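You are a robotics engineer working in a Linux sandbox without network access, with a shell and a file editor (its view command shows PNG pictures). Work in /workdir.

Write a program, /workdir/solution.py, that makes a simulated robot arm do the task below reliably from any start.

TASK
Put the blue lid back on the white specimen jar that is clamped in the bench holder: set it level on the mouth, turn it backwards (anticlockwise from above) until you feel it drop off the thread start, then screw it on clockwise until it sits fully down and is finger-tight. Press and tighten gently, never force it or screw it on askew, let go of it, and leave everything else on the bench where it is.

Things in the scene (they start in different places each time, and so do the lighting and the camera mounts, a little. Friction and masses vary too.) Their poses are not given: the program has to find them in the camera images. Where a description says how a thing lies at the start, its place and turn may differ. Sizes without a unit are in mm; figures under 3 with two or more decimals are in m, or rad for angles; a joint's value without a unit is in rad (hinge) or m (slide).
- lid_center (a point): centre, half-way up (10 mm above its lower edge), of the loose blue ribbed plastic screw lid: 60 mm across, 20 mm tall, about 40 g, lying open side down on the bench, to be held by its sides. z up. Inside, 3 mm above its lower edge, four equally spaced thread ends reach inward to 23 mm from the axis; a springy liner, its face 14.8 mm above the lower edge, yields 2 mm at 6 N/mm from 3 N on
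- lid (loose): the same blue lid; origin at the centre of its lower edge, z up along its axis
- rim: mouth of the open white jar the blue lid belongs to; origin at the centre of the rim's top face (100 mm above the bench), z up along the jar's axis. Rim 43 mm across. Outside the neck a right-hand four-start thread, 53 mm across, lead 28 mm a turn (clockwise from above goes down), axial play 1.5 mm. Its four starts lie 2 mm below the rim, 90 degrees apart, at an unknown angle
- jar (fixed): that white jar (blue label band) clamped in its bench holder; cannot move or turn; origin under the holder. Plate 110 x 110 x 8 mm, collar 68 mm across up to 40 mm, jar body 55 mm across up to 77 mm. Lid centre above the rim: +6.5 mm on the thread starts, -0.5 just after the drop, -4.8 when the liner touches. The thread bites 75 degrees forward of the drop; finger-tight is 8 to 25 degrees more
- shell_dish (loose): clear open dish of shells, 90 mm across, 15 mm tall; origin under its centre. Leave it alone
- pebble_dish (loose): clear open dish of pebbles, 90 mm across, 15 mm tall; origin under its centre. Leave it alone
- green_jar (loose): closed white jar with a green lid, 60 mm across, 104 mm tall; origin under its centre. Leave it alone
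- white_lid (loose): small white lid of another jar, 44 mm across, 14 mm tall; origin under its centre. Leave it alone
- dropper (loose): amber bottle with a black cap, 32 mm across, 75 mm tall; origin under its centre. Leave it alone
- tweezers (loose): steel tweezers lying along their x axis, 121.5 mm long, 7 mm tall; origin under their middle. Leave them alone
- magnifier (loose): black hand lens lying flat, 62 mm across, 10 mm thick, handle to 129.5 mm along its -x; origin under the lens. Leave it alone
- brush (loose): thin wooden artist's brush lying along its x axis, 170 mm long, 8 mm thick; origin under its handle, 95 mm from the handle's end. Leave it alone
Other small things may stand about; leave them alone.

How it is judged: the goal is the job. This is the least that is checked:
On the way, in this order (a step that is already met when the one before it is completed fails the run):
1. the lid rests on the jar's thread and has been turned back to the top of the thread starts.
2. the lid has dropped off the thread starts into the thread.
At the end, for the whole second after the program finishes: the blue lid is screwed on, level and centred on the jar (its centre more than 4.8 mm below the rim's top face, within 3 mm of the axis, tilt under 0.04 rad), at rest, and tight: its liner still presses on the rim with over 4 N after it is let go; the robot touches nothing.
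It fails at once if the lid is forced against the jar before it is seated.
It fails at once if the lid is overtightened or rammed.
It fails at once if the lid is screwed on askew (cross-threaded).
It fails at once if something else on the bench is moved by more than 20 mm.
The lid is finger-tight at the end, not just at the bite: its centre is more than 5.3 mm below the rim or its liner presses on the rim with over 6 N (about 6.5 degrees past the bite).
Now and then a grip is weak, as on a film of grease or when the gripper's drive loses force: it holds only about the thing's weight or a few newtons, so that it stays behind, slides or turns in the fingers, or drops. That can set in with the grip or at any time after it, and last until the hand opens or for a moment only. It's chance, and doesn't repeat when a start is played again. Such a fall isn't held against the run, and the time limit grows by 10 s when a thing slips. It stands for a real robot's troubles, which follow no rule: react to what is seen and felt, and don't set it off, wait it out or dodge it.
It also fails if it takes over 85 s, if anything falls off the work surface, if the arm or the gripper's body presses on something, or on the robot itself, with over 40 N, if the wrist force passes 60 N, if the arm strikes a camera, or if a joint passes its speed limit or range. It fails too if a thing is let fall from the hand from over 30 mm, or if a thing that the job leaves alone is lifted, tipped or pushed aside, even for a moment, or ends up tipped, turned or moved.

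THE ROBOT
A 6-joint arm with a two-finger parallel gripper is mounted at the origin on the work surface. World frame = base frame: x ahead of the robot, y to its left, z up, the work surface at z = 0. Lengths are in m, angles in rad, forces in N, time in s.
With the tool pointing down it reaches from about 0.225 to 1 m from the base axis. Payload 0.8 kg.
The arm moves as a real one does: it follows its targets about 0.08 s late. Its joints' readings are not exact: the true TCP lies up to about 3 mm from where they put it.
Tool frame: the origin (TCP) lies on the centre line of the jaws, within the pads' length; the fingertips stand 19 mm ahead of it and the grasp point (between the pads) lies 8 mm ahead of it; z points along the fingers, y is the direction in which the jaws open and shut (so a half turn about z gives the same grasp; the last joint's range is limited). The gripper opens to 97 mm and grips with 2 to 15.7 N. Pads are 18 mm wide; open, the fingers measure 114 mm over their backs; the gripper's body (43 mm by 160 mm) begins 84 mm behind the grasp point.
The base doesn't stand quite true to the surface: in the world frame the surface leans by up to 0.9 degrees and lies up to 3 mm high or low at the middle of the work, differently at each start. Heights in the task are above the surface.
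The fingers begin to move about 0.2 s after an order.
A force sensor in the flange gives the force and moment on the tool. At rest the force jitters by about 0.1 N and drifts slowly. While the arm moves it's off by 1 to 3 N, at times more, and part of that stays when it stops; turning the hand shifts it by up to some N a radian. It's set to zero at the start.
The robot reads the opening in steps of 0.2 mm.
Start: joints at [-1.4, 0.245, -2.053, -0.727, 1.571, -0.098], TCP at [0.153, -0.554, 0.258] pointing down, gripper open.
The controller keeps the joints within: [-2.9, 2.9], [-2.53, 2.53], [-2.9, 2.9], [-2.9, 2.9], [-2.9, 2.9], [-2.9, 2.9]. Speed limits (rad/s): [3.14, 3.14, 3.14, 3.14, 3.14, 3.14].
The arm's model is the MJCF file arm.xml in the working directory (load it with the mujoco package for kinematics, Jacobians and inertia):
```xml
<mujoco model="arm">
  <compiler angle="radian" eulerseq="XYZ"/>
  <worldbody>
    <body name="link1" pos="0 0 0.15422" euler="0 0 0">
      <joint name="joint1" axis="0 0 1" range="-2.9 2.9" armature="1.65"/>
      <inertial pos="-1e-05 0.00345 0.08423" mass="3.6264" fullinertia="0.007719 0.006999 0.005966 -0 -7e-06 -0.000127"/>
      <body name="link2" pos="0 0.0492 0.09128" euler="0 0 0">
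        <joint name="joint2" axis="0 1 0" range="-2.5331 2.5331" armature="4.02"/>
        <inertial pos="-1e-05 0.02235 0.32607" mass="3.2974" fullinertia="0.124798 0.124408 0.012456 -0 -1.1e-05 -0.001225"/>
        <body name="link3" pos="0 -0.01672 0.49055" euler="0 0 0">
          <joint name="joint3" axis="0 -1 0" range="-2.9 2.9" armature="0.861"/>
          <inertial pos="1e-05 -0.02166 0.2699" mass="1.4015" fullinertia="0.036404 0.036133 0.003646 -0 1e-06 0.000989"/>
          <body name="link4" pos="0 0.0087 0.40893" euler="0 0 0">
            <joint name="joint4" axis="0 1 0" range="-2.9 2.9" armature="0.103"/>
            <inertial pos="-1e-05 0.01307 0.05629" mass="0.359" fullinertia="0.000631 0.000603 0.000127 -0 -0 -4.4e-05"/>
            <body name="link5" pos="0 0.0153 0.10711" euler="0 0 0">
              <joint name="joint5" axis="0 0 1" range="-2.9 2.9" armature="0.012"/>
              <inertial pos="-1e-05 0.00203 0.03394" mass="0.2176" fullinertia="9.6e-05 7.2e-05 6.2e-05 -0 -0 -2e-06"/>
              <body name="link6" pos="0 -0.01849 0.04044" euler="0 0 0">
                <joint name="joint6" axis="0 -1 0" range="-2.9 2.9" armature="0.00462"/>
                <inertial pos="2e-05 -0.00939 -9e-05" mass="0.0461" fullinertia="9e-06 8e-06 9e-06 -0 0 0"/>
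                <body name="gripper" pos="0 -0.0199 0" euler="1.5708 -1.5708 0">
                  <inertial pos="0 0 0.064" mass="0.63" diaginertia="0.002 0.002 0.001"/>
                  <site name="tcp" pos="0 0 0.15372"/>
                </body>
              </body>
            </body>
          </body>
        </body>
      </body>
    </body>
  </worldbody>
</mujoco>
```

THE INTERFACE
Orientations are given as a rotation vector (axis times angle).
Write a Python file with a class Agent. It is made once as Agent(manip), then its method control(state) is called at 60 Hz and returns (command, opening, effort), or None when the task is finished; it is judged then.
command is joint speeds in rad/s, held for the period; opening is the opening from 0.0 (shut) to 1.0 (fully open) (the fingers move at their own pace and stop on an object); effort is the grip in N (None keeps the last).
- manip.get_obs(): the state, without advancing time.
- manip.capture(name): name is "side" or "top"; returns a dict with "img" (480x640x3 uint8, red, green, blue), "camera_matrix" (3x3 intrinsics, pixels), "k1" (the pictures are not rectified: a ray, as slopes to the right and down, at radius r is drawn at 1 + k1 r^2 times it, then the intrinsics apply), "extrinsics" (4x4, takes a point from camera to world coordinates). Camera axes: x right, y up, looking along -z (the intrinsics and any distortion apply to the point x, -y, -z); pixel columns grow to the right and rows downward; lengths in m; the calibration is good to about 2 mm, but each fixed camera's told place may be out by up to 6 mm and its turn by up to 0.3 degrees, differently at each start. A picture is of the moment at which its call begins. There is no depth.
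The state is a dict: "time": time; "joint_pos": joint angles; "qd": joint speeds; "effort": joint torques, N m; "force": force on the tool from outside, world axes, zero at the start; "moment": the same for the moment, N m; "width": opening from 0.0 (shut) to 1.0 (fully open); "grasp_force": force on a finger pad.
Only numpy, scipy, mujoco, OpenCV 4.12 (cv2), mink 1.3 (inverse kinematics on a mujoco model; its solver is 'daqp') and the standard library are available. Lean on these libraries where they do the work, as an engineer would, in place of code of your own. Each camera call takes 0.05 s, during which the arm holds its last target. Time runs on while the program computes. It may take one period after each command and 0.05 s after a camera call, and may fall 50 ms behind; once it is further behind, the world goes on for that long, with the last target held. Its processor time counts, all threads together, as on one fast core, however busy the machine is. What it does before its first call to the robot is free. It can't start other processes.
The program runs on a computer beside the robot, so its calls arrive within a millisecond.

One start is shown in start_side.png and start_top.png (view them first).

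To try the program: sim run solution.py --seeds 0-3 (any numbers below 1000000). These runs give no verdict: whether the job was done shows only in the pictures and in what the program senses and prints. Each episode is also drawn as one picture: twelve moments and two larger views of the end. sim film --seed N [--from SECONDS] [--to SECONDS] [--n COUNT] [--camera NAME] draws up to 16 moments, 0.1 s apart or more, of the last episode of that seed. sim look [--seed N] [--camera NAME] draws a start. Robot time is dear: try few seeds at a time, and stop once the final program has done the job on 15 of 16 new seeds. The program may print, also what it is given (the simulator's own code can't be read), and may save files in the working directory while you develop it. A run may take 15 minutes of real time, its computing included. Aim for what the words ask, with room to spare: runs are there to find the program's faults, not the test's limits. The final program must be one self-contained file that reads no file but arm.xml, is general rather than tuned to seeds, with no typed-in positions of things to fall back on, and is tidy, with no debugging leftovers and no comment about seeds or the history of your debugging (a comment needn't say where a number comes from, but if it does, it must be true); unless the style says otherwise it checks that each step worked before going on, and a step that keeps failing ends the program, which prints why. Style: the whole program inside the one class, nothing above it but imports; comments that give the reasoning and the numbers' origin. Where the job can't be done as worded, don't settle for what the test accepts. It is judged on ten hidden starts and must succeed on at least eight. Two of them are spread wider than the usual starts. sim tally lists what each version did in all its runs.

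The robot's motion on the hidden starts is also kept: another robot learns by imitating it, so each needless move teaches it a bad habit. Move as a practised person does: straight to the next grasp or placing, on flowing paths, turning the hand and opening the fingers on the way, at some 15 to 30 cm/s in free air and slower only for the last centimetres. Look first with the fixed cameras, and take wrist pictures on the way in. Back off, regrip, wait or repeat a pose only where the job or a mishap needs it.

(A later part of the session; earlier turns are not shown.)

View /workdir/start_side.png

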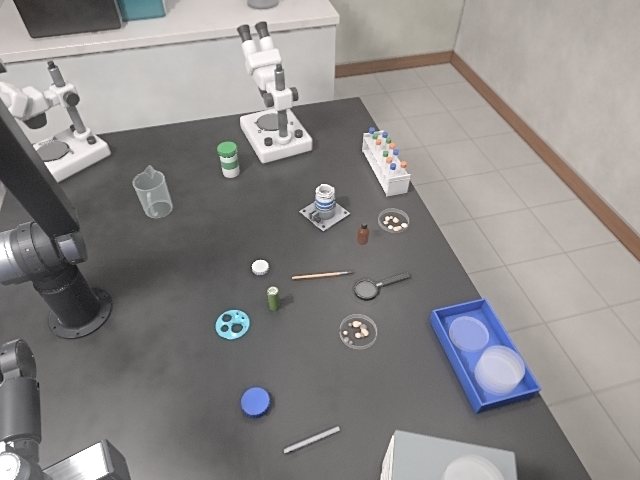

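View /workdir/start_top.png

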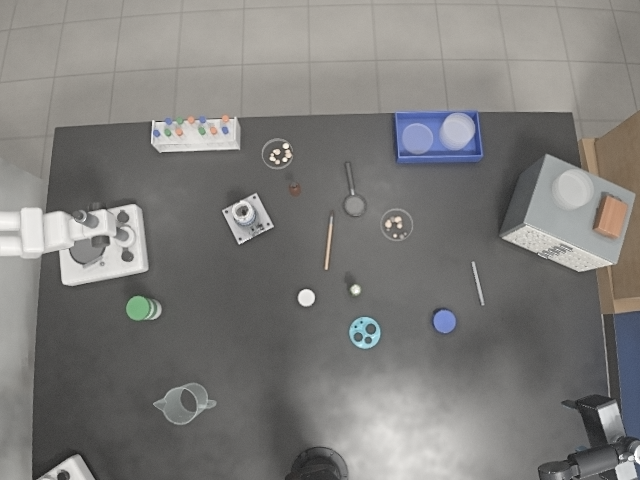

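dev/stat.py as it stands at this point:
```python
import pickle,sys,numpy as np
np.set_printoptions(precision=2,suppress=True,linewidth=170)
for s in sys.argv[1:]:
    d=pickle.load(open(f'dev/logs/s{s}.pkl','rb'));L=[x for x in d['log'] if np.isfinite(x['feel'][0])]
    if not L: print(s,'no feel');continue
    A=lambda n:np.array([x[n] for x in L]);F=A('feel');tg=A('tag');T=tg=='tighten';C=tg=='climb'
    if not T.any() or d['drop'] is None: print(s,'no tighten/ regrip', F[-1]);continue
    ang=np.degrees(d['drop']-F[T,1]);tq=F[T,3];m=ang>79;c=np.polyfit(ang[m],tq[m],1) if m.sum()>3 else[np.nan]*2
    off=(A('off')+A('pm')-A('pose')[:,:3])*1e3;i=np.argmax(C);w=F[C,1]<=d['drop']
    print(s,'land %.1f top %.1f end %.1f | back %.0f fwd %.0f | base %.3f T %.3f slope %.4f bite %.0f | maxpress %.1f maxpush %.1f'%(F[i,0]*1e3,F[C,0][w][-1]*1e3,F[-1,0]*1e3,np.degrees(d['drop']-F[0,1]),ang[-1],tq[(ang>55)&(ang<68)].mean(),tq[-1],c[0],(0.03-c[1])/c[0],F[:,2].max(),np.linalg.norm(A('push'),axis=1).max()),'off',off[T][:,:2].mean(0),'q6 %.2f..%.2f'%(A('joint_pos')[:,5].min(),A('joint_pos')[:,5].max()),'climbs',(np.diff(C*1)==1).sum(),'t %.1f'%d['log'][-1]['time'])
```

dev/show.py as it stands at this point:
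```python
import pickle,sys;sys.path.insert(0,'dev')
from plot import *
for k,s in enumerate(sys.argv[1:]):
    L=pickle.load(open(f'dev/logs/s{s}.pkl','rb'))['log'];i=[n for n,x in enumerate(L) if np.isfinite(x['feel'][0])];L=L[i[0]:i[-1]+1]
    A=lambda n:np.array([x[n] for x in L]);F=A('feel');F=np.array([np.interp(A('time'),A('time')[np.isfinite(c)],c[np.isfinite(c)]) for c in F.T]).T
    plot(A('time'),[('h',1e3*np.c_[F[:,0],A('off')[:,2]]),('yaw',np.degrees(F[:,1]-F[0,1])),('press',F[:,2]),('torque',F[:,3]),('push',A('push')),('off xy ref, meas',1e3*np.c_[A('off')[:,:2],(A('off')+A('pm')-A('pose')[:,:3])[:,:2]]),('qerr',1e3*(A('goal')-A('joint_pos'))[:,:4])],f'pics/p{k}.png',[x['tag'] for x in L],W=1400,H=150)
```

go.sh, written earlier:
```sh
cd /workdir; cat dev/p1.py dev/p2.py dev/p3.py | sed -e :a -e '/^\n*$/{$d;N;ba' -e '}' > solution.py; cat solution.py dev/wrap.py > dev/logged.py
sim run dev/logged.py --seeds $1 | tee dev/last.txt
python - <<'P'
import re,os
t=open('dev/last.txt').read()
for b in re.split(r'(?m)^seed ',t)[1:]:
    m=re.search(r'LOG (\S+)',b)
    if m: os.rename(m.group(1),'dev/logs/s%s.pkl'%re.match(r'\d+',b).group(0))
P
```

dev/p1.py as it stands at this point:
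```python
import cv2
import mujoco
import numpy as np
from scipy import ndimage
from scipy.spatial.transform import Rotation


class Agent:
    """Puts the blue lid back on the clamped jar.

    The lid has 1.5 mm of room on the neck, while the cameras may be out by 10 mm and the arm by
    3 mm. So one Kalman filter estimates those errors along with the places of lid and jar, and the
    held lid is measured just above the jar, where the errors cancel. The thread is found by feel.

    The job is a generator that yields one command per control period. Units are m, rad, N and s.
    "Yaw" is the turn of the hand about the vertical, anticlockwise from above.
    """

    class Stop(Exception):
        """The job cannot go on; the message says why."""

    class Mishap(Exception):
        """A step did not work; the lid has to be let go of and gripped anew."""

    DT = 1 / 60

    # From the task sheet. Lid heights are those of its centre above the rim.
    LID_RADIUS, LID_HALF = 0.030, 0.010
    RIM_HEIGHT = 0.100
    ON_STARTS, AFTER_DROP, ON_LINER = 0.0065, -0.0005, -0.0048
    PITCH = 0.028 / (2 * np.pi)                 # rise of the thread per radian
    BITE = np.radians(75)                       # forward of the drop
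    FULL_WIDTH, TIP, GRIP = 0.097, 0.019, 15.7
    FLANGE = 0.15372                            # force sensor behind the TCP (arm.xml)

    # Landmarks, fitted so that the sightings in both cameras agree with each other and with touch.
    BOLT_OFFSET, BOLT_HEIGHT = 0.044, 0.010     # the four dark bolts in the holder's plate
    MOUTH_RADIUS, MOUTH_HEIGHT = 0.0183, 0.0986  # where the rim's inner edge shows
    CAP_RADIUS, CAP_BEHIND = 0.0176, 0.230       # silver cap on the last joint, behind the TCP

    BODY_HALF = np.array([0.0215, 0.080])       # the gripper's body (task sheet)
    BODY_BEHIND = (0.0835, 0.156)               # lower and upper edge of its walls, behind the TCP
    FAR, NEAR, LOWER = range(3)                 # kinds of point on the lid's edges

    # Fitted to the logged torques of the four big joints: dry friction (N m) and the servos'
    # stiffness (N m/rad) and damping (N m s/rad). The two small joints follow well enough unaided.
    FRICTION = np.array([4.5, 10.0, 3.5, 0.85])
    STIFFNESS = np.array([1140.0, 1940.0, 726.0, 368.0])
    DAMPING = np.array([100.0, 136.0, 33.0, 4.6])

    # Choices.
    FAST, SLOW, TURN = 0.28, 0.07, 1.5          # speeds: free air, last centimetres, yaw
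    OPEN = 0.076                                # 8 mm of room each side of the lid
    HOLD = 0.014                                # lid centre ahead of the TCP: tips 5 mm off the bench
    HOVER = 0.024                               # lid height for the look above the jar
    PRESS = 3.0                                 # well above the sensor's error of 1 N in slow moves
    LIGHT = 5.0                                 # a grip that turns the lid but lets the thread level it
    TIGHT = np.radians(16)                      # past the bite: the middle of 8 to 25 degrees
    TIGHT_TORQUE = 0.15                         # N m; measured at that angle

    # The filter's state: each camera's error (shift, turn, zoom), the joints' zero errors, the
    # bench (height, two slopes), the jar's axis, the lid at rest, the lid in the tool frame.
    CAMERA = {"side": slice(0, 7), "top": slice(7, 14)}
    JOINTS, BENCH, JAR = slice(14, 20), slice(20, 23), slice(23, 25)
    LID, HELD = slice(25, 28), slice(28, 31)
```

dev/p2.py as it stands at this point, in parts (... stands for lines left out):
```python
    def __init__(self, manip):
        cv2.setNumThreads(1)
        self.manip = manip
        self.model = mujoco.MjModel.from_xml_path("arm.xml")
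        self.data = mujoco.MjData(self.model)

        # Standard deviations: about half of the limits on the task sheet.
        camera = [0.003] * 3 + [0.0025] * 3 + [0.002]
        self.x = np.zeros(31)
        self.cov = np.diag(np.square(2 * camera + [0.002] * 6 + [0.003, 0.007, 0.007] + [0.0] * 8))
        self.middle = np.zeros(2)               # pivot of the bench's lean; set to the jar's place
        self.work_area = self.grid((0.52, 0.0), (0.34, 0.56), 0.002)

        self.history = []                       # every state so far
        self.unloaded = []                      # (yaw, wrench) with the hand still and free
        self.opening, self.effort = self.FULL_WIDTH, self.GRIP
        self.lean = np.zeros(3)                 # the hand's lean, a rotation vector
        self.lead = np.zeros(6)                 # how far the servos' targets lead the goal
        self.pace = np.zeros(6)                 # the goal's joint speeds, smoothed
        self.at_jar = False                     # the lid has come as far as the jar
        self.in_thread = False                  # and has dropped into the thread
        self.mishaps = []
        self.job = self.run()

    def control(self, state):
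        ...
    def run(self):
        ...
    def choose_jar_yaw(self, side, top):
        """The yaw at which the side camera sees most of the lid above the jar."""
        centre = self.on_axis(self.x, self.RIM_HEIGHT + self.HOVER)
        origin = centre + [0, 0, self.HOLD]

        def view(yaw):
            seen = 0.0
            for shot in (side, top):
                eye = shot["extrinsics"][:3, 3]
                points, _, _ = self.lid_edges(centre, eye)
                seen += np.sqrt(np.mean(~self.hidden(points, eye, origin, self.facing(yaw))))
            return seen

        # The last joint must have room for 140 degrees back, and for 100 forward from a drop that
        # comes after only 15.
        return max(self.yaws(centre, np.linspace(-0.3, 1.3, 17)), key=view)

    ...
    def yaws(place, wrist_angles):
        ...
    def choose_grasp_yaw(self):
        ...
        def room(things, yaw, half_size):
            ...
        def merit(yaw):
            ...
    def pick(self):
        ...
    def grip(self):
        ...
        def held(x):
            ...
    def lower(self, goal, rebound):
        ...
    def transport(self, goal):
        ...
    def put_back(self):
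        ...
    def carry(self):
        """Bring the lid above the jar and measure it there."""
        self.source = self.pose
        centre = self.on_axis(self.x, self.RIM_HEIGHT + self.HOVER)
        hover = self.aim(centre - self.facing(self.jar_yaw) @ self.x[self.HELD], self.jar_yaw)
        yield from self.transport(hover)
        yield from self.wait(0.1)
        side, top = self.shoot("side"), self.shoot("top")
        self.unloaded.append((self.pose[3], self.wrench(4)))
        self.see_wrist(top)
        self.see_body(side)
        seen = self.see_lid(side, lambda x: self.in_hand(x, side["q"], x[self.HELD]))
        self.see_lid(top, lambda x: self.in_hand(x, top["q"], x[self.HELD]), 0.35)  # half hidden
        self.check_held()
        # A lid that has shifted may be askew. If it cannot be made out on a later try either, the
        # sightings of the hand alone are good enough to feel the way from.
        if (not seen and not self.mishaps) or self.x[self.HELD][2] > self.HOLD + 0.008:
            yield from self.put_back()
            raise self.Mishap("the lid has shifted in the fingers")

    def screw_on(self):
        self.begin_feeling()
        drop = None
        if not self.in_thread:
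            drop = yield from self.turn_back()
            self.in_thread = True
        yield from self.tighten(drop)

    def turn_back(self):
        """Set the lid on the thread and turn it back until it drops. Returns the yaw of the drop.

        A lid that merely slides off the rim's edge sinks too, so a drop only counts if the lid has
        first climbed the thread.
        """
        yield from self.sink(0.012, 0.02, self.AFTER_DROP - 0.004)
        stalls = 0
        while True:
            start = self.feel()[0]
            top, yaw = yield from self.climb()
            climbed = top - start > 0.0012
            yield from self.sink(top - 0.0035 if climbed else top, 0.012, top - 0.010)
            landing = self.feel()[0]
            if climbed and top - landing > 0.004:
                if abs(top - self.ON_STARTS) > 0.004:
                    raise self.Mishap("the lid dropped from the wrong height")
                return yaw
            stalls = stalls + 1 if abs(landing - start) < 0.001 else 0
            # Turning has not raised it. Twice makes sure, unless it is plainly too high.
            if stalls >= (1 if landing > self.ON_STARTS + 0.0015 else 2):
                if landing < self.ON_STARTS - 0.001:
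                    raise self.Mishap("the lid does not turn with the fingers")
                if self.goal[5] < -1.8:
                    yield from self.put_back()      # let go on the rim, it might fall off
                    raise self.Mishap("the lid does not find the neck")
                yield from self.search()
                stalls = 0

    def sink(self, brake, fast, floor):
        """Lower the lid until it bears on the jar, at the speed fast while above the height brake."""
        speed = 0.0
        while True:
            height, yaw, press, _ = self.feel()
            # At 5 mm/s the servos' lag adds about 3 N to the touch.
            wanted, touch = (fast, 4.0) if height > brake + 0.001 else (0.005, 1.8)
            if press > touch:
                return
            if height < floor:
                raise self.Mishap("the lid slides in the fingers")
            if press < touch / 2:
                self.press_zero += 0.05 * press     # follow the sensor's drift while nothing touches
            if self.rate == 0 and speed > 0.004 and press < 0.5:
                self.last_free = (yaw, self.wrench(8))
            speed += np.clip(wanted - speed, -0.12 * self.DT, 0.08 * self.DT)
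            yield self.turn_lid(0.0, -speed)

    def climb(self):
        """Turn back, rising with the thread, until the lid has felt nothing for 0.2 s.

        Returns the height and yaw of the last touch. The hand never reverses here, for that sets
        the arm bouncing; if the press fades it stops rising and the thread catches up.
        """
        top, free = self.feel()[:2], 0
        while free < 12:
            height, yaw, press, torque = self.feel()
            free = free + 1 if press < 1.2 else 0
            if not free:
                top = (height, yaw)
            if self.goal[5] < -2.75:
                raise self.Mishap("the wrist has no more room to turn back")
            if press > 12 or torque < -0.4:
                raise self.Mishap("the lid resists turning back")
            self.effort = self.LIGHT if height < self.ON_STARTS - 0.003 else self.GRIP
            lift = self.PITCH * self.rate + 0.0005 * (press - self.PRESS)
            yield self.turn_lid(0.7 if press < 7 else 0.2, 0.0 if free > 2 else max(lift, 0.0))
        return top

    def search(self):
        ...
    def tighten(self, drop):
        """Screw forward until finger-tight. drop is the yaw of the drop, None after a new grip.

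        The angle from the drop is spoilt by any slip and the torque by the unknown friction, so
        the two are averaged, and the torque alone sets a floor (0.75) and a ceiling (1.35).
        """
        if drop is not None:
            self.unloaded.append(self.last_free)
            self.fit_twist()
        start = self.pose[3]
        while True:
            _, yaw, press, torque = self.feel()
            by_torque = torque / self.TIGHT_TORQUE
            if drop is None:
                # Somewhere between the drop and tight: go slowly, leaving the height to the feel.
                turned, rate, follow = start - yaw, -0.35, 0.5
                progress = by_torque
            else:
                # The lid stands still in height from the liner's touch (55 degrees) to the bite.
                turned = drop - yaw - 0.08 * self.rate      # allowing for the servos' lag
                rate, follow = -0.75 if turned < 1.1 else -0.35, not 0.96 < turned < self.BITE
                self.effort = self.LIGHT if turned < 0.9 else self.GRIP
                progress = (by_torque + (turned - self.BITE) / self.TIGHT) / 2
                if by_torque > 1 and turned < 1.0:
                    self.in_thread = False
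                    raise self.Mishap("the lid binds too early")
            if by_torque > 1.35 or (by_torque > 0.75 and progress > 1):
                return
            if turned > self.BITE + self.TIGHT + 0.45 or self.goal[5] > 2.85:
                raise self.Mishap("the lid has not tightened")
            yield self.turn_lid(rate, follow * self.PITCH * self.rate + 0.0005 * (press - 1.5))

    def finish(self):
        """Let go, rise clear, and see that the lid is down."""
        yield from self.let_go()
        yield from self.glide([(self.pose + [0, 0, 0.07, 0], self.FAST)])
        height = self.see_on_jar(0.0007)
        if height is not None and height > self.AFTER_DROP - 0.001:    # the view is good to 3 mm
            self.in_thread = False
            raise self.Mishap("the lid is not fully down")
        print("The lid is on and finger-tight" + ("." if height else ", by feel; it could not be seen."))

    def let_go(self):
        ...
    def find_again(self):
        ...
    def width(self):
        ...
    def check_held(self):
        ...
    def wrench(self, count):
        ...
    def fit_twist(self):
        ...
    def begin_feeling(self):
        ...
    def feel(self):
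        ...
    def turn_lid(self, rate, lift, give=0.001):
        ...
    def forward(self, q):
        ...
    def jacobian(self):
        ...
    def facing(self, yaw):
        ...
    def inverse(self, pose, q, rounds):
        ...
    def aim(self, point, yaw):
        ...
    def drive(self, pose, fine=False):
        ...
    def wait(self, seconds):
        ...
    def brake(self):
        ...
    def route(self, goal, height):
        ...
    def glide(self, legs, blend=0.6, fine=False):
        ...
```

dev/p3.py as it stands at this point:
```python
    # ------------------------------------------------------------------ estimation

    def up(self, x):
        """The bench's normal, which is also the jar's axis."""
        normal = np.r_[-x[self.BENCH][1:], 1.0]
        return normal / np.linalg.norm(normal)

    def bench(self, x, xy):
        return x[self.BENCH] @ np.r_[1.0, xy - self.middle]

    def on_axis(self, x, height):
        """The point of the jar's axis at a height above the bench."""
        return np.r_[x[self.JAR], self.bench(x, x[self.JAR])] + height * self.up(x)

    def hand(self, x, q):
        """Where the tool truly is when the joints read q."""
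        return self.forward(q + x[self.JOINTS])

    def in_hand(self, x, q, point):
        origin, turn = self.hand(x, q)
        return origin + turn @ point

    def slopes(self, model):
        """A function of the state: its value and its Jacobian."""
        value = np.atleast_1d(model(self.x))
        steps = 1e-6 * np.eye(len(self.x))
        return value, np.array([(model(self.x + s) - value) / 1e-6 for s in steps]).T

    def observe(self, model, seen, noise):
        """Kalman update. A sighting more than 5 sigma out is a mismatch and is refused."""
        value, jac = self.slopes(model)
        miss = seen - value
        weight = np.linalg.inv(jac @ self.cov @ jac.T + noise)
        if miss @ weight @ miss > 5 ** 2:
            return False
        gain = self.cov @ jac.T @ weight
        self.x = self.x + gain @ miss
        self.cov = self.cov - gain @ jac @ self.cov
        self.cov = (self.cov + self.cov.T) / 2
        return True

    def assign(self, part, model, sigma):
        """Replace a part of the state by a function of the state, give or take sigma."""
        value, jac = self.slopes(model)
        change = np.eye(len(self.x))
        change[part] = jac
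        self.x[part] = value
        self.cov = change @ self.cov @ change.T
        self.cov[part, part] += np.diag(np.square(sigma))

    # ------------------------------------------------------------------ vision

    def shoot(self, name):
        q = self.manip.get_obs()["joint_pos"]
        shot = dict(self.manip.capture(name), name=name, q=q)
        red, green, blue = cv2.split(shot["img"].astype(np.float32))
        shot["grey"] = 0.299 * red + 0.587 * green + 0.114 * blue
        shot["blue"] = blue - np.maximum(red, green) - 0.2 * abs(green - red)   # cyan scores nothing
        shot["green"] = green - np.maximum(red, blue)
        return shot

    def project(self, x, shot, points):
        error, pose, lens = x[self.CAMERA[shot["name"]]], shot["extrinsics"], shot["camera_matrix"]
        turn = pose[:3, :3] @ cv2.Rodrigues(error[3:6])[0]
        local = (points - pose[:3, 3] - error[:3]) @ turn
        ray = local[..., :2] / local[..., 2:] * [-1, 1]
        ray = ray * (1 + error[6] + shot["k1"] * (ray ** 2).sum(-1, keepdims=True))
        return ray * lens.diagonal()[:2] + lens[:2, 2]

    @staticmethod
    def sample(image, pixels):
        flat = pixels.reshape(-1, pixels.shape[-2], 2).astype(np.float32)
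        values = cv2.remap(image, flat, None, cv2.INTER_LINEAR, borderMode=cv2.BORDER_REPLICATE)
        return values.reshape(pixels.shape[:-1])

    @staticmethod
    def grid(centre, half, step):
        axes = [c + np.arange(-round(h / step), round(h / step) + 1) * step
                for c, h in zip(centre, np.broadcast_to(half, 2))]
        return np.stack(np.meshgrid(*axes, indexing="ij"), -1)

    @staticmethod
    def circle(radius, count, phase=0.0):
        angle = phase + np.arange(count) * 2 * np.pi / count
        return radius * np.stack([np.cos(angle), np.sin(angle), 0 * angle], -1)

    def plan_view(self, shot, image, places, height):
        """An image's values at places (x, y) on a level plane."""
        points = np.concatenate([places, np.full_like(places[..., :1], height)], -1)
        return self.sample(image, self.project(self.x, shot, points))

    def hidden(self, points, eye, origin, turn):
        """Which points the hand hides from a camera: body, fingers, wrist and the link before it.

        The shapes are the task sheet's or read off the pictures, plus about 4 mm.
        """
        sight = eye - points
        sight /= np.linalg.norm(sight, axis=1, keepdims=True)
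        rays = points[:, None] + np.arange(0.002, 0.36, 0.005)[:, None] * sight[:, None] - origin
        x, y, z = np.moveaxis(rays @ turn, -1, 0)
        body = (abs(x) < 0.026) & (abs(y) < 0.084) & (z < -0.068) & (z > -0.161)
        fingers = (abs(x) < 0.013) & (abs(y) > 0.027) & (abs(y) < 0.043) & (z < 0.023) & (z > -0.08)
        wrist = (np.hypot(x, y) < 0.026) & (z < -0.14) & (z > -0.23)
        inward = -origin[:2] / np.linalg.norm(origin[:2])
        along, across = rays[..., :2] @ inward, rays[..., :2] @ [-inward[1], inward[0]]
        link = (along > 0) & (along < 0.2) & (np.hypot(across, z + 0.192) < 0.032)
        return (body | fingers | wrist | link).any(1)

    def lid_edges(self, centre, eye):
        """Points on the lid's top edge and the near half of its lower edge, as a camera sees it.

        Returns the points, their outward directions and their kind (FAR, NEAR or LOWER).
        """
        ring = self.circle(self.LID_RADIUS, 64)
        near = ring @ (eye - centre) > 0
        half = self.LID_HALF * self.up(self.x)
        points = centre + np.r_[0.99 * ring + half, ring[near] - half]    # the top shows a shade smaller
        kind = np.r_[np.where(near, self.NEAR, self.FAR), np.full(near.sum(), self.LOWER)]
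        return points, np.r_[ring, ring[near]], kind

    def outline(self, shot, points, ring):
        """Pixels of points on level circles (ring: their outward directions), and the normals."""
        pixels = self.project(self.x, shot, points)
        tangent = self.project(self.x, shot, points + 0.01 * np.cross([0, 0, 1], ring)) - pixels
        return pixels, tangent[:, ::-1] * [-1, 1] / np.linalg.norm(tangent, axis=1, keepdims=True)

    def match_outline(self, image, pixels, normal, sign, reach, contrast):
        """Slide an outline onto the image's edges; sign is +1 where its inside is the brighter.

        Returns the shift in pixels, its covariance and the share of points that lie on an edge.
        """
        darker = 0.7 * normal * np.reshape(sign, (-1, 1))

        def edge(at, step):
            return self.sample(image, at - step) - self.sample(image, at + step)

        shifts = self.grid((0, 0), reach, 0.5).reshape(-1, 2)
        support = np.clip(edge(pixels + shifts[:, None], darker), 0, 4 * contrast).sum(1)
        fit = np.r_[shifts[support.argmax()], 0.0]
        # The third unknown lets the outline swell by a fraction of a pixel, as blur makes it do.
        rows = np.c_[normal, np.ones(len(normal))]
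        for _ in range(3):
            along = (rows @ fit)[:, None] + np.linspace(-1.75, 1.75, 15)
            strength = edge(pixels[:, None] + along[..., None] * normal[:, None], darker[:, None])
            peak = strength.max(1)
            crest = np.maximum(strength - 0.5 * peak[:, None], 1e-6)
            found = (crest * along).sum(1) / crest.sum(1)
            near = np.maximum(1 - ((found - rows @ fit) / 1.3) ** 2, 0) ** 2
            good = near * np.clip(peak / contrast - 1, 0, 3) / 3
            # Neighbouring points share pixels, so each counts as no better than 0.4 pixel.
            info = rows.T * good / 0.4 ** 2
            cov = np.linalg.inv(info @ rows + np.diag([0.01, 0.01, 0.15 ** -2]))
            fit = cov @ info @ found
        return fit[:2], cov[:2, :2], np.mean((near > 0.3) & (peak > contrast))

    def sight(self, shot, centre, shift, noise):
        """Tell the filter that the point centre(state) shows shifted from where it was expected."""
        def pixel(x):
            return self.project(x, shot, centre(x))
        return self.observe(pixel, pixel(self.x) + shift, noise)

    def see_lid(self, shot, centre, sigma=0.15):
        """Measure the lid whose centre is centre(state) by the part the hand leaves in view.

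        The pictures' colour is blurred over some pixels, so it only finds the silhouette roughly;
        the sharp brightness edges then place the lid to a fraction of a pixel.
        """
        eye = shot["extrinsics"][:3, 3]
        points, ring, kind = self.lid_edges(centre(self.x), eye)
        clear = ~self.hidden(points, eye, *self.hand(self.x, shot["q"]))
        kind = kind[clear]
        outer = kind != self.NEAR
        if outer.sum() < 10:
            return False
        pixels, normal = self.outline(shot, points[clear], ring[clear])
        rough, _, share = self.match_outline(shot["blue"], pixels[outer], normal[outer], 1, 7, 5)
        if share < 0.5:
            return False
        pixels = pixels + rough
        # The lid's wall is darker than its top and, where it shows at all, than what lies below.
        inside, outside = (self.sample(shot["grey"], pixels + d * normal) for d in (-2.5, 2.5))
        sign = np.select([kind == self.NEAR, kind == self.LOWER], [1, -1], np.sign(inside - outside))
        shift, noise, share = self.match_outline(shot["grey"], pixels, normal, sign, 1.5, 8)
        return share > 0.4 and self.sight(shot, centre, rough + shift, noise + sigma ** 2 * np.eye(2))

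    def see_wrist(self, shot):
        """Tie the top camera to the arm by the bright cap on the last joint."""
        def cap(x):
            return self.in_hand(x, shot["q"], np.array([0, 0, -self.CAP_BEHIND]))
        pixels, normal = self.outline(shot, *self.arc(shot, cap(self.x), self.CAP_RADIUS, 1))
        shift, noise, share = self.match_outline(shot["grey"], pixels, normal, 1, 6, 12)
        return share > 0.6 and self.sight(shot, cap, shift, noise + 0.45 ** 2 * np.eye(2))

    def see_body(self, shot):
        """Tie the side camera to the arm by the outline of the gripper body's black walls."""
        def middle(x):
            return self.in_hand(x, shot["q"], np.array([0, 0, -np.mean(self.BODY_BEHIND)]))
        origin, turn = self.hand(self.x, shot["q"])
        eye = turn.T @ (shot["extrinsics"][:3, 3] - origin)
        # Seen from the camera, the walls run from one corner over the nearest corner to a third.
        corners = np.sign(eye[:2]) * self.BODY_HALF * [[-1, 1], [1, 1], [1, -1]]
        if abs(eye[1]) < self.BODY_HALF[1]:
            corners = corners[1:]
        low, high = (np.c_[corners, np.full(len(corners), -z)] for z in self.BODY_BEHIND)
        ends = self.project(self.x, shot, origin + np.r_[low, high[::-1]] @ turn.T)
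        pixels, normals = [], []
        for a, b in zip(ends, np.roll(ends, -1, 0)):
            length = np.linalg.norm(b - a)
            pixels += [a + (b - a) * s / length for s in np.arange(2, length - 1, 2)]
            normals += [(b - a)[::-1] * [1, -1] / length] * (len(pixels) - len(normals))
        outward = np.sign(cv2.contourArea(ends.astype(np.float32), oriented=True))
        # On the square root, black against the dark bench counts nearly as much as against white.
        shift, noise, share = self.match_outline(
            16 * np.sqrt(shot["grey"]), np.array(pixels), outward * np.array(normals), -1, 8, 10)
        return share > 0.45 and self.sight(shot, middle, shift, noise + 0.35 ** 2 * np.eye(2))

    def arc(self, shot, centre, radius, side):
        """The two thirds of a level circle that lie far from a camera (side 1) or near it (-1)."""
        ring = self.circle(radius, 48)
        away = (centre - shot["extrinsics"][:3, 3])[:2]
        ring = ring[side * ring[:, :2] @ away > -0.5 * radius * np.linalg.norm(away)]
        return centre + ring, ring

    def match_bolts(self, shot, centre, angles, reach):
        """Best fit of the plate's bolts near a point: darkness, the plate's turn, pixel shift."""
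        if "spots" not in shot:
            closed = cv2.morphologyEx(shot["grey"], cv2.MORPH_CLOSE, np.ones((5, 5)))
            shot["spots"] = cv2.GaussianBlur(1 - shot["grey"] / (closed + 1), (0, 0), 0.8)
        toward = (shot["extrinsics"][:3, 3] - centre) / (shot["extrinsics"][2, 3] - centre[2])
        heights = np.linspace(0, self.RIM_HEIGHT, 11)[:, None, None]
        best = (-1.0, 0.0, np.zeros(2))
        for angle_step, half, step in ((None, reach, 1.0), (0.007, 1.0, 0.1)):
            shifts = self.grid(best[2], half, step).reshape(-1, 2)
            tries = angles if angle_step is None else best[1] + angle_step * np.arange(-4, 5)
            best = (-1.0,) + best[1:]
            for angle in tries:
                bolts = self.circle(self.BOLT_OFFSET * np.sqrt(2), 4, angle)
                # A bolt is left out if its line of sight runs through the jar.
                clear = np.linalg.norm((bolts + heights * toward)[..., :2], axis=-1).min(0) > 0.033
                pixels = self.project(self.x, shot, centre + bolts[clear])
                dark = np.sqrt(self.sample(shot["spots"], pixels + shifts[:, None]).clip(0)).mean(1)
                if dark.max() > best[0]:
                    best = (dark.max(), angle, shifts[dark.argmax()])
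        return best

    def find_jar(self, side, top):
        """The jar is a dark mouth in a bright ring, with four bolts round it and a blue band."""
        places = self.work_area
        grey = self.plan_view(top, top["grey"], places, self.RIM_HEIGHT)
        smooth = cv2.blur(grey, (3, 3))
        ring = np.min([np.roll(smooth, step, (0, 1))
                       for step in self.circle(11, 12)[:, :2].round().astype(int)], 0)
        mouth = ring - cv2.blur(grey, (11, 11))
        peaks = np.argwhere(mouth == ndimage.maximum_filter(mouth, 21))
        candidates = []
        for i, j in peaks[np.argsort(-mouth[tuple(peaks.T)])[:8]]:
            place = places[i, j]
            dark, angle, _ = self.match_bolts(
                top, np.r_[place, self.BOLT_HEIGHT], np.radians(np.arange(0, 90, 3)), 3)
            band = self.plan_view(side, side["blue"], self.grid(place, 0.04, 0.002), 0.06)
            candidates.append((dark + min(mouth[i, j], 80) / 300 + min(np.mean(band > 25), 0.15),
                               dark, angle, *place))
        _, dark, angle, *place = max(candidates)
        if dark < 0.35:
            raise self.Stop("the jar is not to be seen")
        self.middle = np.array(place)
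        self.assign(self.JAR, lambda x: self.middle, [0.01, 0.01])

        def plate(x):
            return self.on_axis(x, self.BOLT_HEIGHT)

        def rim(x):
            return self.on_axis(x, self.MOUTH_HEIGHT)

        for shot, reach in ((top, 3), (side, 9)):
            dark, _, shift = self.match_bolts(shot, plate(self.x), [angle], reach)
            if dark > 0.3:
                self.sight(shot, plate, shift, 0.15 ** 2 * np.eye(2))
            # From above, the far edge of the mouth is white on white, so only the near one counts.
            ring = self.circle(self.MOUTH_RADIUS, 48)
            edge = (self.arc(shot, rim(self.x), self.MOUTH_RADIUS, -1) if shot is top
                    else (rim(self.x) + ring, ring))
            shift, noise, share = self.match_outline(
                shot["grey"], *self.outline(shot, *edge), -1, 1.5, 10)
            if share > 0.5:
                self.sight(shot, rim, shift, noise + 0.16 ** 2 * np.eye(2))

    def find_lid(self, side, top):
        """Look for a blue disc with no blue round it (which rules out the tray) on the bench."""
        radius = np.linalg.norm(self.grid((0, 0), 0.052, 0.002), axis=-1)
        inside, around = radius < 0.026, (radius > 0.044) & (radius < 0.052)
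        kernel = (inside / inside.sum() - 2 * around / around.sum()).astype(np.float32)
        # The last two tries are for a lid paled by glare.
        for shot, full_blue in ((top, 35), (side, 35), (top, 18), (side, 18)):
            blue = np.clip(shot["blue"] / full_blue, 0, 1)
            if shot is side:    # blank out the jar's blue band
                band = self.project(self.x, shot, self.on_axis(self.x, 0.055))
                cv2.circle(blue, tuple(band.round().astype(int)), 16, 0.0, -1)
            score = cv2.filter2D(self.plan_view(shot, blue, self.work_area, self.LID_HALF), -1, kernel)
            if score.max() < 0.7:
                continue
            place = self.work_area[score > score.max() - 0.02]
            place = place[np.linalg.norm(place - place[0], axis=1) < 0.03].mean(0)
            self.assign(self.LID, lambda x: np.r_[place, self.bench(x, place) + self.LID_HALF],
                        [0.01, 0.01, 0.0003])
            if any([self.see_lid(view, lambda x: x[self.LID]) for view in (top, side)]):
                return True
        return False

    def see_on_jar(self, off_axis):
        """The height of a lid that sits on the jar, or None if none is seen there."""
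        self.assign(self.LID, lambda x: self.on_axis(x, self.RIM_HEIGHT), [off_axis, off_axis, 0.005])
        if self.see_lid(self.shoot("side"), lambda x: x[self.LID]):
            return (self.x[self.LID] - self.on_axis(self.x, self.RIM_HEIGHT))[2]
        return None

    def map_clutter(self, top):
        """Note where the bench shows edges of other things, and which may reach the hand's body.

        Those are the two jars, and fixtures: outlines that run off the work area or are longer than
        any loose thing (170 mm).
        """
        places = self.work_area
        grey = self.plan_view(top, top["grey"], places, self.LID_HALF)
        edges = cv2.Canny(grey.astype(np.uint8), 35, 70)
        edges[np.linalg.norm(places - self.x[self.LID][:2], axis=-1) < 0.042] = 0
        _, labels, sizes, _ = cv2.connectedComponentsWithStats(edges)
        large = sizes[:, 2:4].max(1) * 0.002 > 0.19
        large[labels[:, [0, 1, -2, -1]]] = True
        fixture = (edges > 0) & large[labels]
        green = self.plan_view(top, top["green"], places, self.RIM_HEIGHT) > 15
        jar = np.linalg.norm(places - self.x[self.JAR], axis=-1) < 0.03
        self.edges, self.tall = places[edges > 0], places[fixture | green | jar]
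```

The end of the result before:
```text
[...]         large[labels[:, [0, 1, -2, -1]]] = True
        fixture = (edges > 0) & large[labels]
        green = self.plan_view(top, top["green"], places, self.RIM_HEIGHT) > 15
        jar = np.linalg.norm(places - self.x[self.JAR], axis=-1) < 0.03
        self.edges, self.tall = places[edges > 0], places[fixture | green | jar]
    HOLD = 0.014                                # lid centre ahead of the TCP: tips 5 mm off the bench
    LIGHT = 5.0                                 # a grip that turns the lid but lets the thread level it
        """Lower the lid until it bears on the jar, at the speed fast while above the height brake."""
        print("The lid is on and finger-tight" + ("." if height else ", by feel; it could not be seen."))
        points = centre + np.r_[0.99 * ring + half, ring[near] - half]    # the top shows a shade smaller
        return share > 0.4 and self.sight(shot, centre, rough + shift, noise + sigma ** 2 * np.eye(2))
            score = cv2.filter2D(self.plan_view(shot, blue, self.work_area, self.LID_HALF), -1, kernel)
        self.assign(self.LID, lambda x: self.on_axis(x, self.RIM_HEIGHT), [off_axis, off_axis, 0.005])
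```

```bash
cd /workdir; python - <<'E'
exec(open('dev/sub.py').read())
cut('dev/p1.py',"    # Landmarks, fitted","    # Fitted to the logged",'''    # Landmarks, fitted so that the sightings in both cameras agree with each other and with touch.
    BOLT_OFFSET, BOLT_HEIGHT = 0.044, 0.010     # the four dark bolts in the holder's plate
    MOUTH_RADIUS = 0.0183                       # where the rim's inner edge shows
    MOUTH_HEIGHT = 0.0986
    CAP_RADIUS, CAP_BEHIND = 0.0176, 0.230      # silver cap on the last joint, behind the TCP
    BODY_BEHIND = (0.0835, 0.156)               # lower and upper edge of the gripper body's walls
    FAR, NEAR, LOWER = range(3)                 # kinds of point on the lid's edges

''')
sub('dev/p1.py',("    FULL_WIDTH, TIP, GRIP = 0.097, 0.019, 15.7\n","    FULL_WIDTH, GRIP = 0.097, 15.7\n    BODY_HALF = np.array([0.0215, 0.080])       # the gripper's body\n"),
("# force sensor behind the TCP (arm.xml)","# force sensor behind the TCP"),
("# lid centre ahead of the TCP: tips 5 mm off the bench","# lid centre ahead of the TCP; tips 5 mm clear"),("# a grip that turns the lid but lets the thread level it","# a grip that lets the thread level the lid"),
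("# N m; measured at that angle","# N m; typical of the torque measured there"))
sub('dev/p2.py',("The yaw at which the side camera sees most","The yaw at which the two cameras see most"),
('"""Lower the lid until it bears on the jar, at the speed fast while above the height brake."""','"""Lower the lid until it bears on the jar: fast above the height brake, never below floor."""'),
('''        if (not seen and not self.mishaps) or self.x[self.HELD][2] > self.HOLD + 0.008:
            yield from self.put_back()
            raise self.Mishap("the lid has shifted in the fingers")
''','''        shifted = "the lid has shifted in the fingers"
        if (not seen and shifted not in self.mishaps) or self.x[self.HELD][2] > self.HOLD + 0.008:
            yield from self.put_back()
            raise self.Mishap(shifted)
'''),
("        stalls = 0\n        while True","        stalls = searches = 0\n        while True"),
("landing < self.ON_STARTS - 0.001:","landing < self.ON_STARTS - 0.003:"),("if self.goal[5] < -1.8:","if searches == 2 or self.goal[5] < -1.8:"),
("                yield from self.search()\n                stalls = 0","                yield from self.search()\n                stalls, searches = 0, searches + 1"),
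("    def screw_on(self):\n",'    def screw_on(self):\n        """Find the thread, unless the lid is in it from an earlier try, and tighten."""\n'),
('''progress > 1):
                return
''','''progress > 1):
                print(f"Tight after {np.degrees(turned):.0f} degrees forward, at {torque:.2f} N m.")
                return
'''),
('''        print("The lid is on and finger-tight" + ("." if height else ", by feel; it could not be seen."))
''','''        print("Let go; the lid could not be seen." if height is None
              else f"Let go; the lid's centre is seen {-1000 * height:.1f} mm below the rim.")
'''),
("            climbed = top - start > 0.0012\n","            climbed = top - start > 0.0012      # 15 degrees of thread\n"),
("            if climbed and top - landing > 0.004:\n","            if climbed and top - landing > 0.004:   # 7 mm, less the turn made meanwhile\n"),
("        the arm bouncing; if the press fades it stops rising and the thread catches up.\n","        the arm bouncing; if the press fades it stops rising and the thread catches up. Low on the\n        thread the grip is light, so that a lid tilted in the fingers is levelled.\n"),
("        self.mishaps = []\n",'''        self.mishaps = []
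        # The rest (the arm's pose, the map of the bench, the sensor's offsets) is set on the way.
'''))
sub('dev/p3.py',("        points = centre + np.r_[0.99 * ring + half, ring[near] - half]    # the top shows a shade smaller\n","        points = centre + np.r_[0.99 * ring + half, ring[near] - half]  # the top shows smaller\n"),
("        return share > 0.4 and self.sight(shot, centre, rough + shift, noise + sigma ** 2 * np.eye(2))","        return share > 0.4 and self.sight(shot, centre, rough + shift, noise, sigma)"),
("noise + 0.45 ** 2 * np.eye(2))","noise, 0.45)"),("noise + 0.35 ** 2 * np.eye(2))","noise, 0.35)"),("noise + 0.16 ** 2 * np.eye(2))","noise, 0.16)"),("shift, 0.15 ** 2 * np.eye(2))","shift, 0.0, 0.15)"),
('''shift, noise):
        """Tell the filter that the point centre(state) shows shifted from where it was expected."""''','''shift, noise, sigma):
        """Tell the filter that the point centre(state) shows shifted from where it was expected.

        noise is the fit's covariance, sigma the further scatter of that kind of landmark, in pixels.
        """'''),("pixel(self.x) + shift, noise)","pixel(self.x) + shift, noise + sigma ** 2 * np.eye(2))"),
("            score = cv2.filter2D(self.plan_view(shot, blue, self.work_area, self.LID_HALF), -1, kernel)","            plan = self.plan_view(shot, blue, self.work_area, self.LID_HALF)\n            score = cv2.filter2D(plan, -1, kernel)"),
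("        self.assign(self.LID, lambda x: self.on_axis(x, self.RIM_HEIGHT), [off_axis, off_axis, 0.005])","        self.assign(self.LID, lambda x: self.on_axis(x, self.RIM_HEIGHT), [off_axis] * 2 + [0.005])"),
('''        places = self.work_area
        grey = self.plan_view(top, top["grey"], places, self.RIM_HEIGHT)
''','''        places = self.work_area                 # 2 mm a cell, so 11 cells reach the rim
        grey = self.plan_view(top, top["grey"], places, self.RIM_HEIGHT)
'''),("        if dark < 0.35:\n","        if dark < 0.35:                         # true bolts score about 0.65\n"),
("        for angle_step, half, step in","        # A coarse pass over the given angles, then a fine one round the best.\n        for angle_step, half, step in"))
E
bash dev/go.sh 23 off | grep -v drawn; bash dev/go.sh 25-27 | grep -v drawn; python dev/stat.py 23 25 26 27;python dev/show.py 23 25
```

View /workdir/pics/p0.png

```text
seed 23: ran (24.73 s, 0.08 s of it while the program computed)
  peaks (forces smoothed over 0.04 s; joint_speed as a share of its limit): {'wrist_N': 5.15, 'joint_speed': 0.24}
  printed:
    Tight after 92 degrees forward, at 0.15 N m.
    on jar -4.7
    Let go; the lid's centre is seen 4.7 mm below the rim.
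    LOG dev/logs/r_1799222923667.pkl held [-0.4 -0.3 11.8] bench [ 4.  -1.4 -3.5]
1 run
seed 25: ran (21.12 s, 0.07 s of it while the program computed)
  peaks (forces smoothed over 0.04 s; joint_speed as a share of its limit): {'wrist_N': 8.16, 'joint_speed': 0.32}
  printed:
    Tight after 92 degrees forward, at 0.14 N m.
    on jar -6.0
    Let go; the lid's centre is seen 6.0 mm below the rim.
    LOG dev/logs/r_1799223032725.pkl held [-0.4 -0.1 12.4] bench [  1.8 -14.   -1.9]
seed 26: ran (20.52 s, 0.09 s of it while the program computed)
  peaks (forces smoothed over 0.04 s; joint_speed as a share of its limit): {'wrist_N': 5.34, 'joint_speed': 0.24}
  printed:
    Tight after 91 degrees forward, at 0.16 N m.
    on jar -5.6
    Let go; the lid's centre is seen 5.6 mm below the rim.
    LOG dev/logs/r_1799223032595.pkl held [-0.2 -0.1 12.6] bench [-0.5  7.2 -1.5]
seed 27: ran (21.48 s, 0.07 s of it while the program computed)
  peaks (forces smoothed over 0.04 s; joint_speed as a share of its limit): {'wrist_N': 4.79, 'joint_speed': 0.29}
  printed:
    Tight after 92 degrees forward, at 0.14 N m.
    on jar -6.3
    Let go; the lid's centre is seen 6.3 mm below the rim.
    LOG dev/logs/r_1799223028331.pkl held [-1.2 -0.1 12.8] bench [ 3.5 -2.7  6.3]
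3 run
23 land 6.7 top 5.4 end -6.5 | back 138 fwd 90 | base 0.020 T 0.138 slope 0.0075 bite 75 | maxpress 4.8 maxpush 3.0 off [-2.96  1.81] q6 -1.34..1.33 climbs 3 t 23.3
25 land 2.0 top 9.7 end -2.2 | back 142 fwd 90 | base 0.007 T 0.134 slope 0.0070 bite 74 | maxpress 8.1 maxpush 3.2 off [-0.8  -0.38] q6 -1.43..1.31 climbs 2 t 19.7
26 land -0.5 top 4.9 end -6.8 | back 77 fwd 89 | base -0.007 T 0.152 slope 0.0097 bite 76 | maxpress 6.1 maxpush 2.1 off [-0.19  0.79] q6 -0.29..1.52 climbs 1 t 19.1
27 land -1.7 top 4.3 end -7.6 | back 82 fwd 90 | base 0.012 T 0.140 slope 0.0052 bite 68 | maxpress 4.8 maxpush 2.2 off [-0.17  1.07] q6 -0.38..1.46 climbs 1 t 20.0
```

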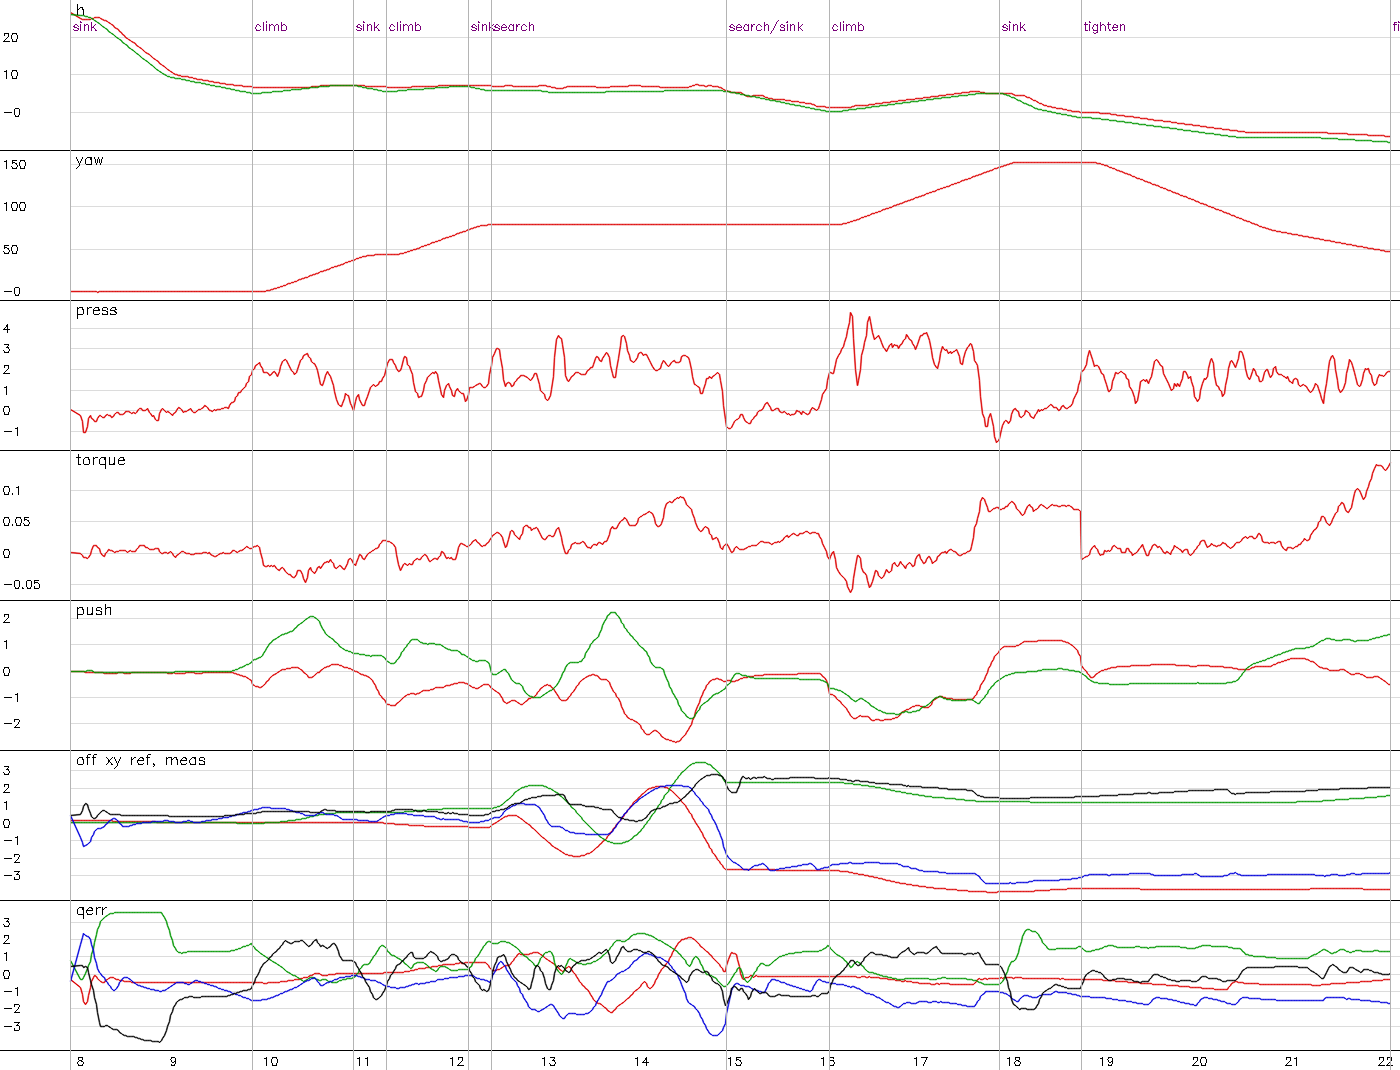

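View /workdir/pics/p1.png

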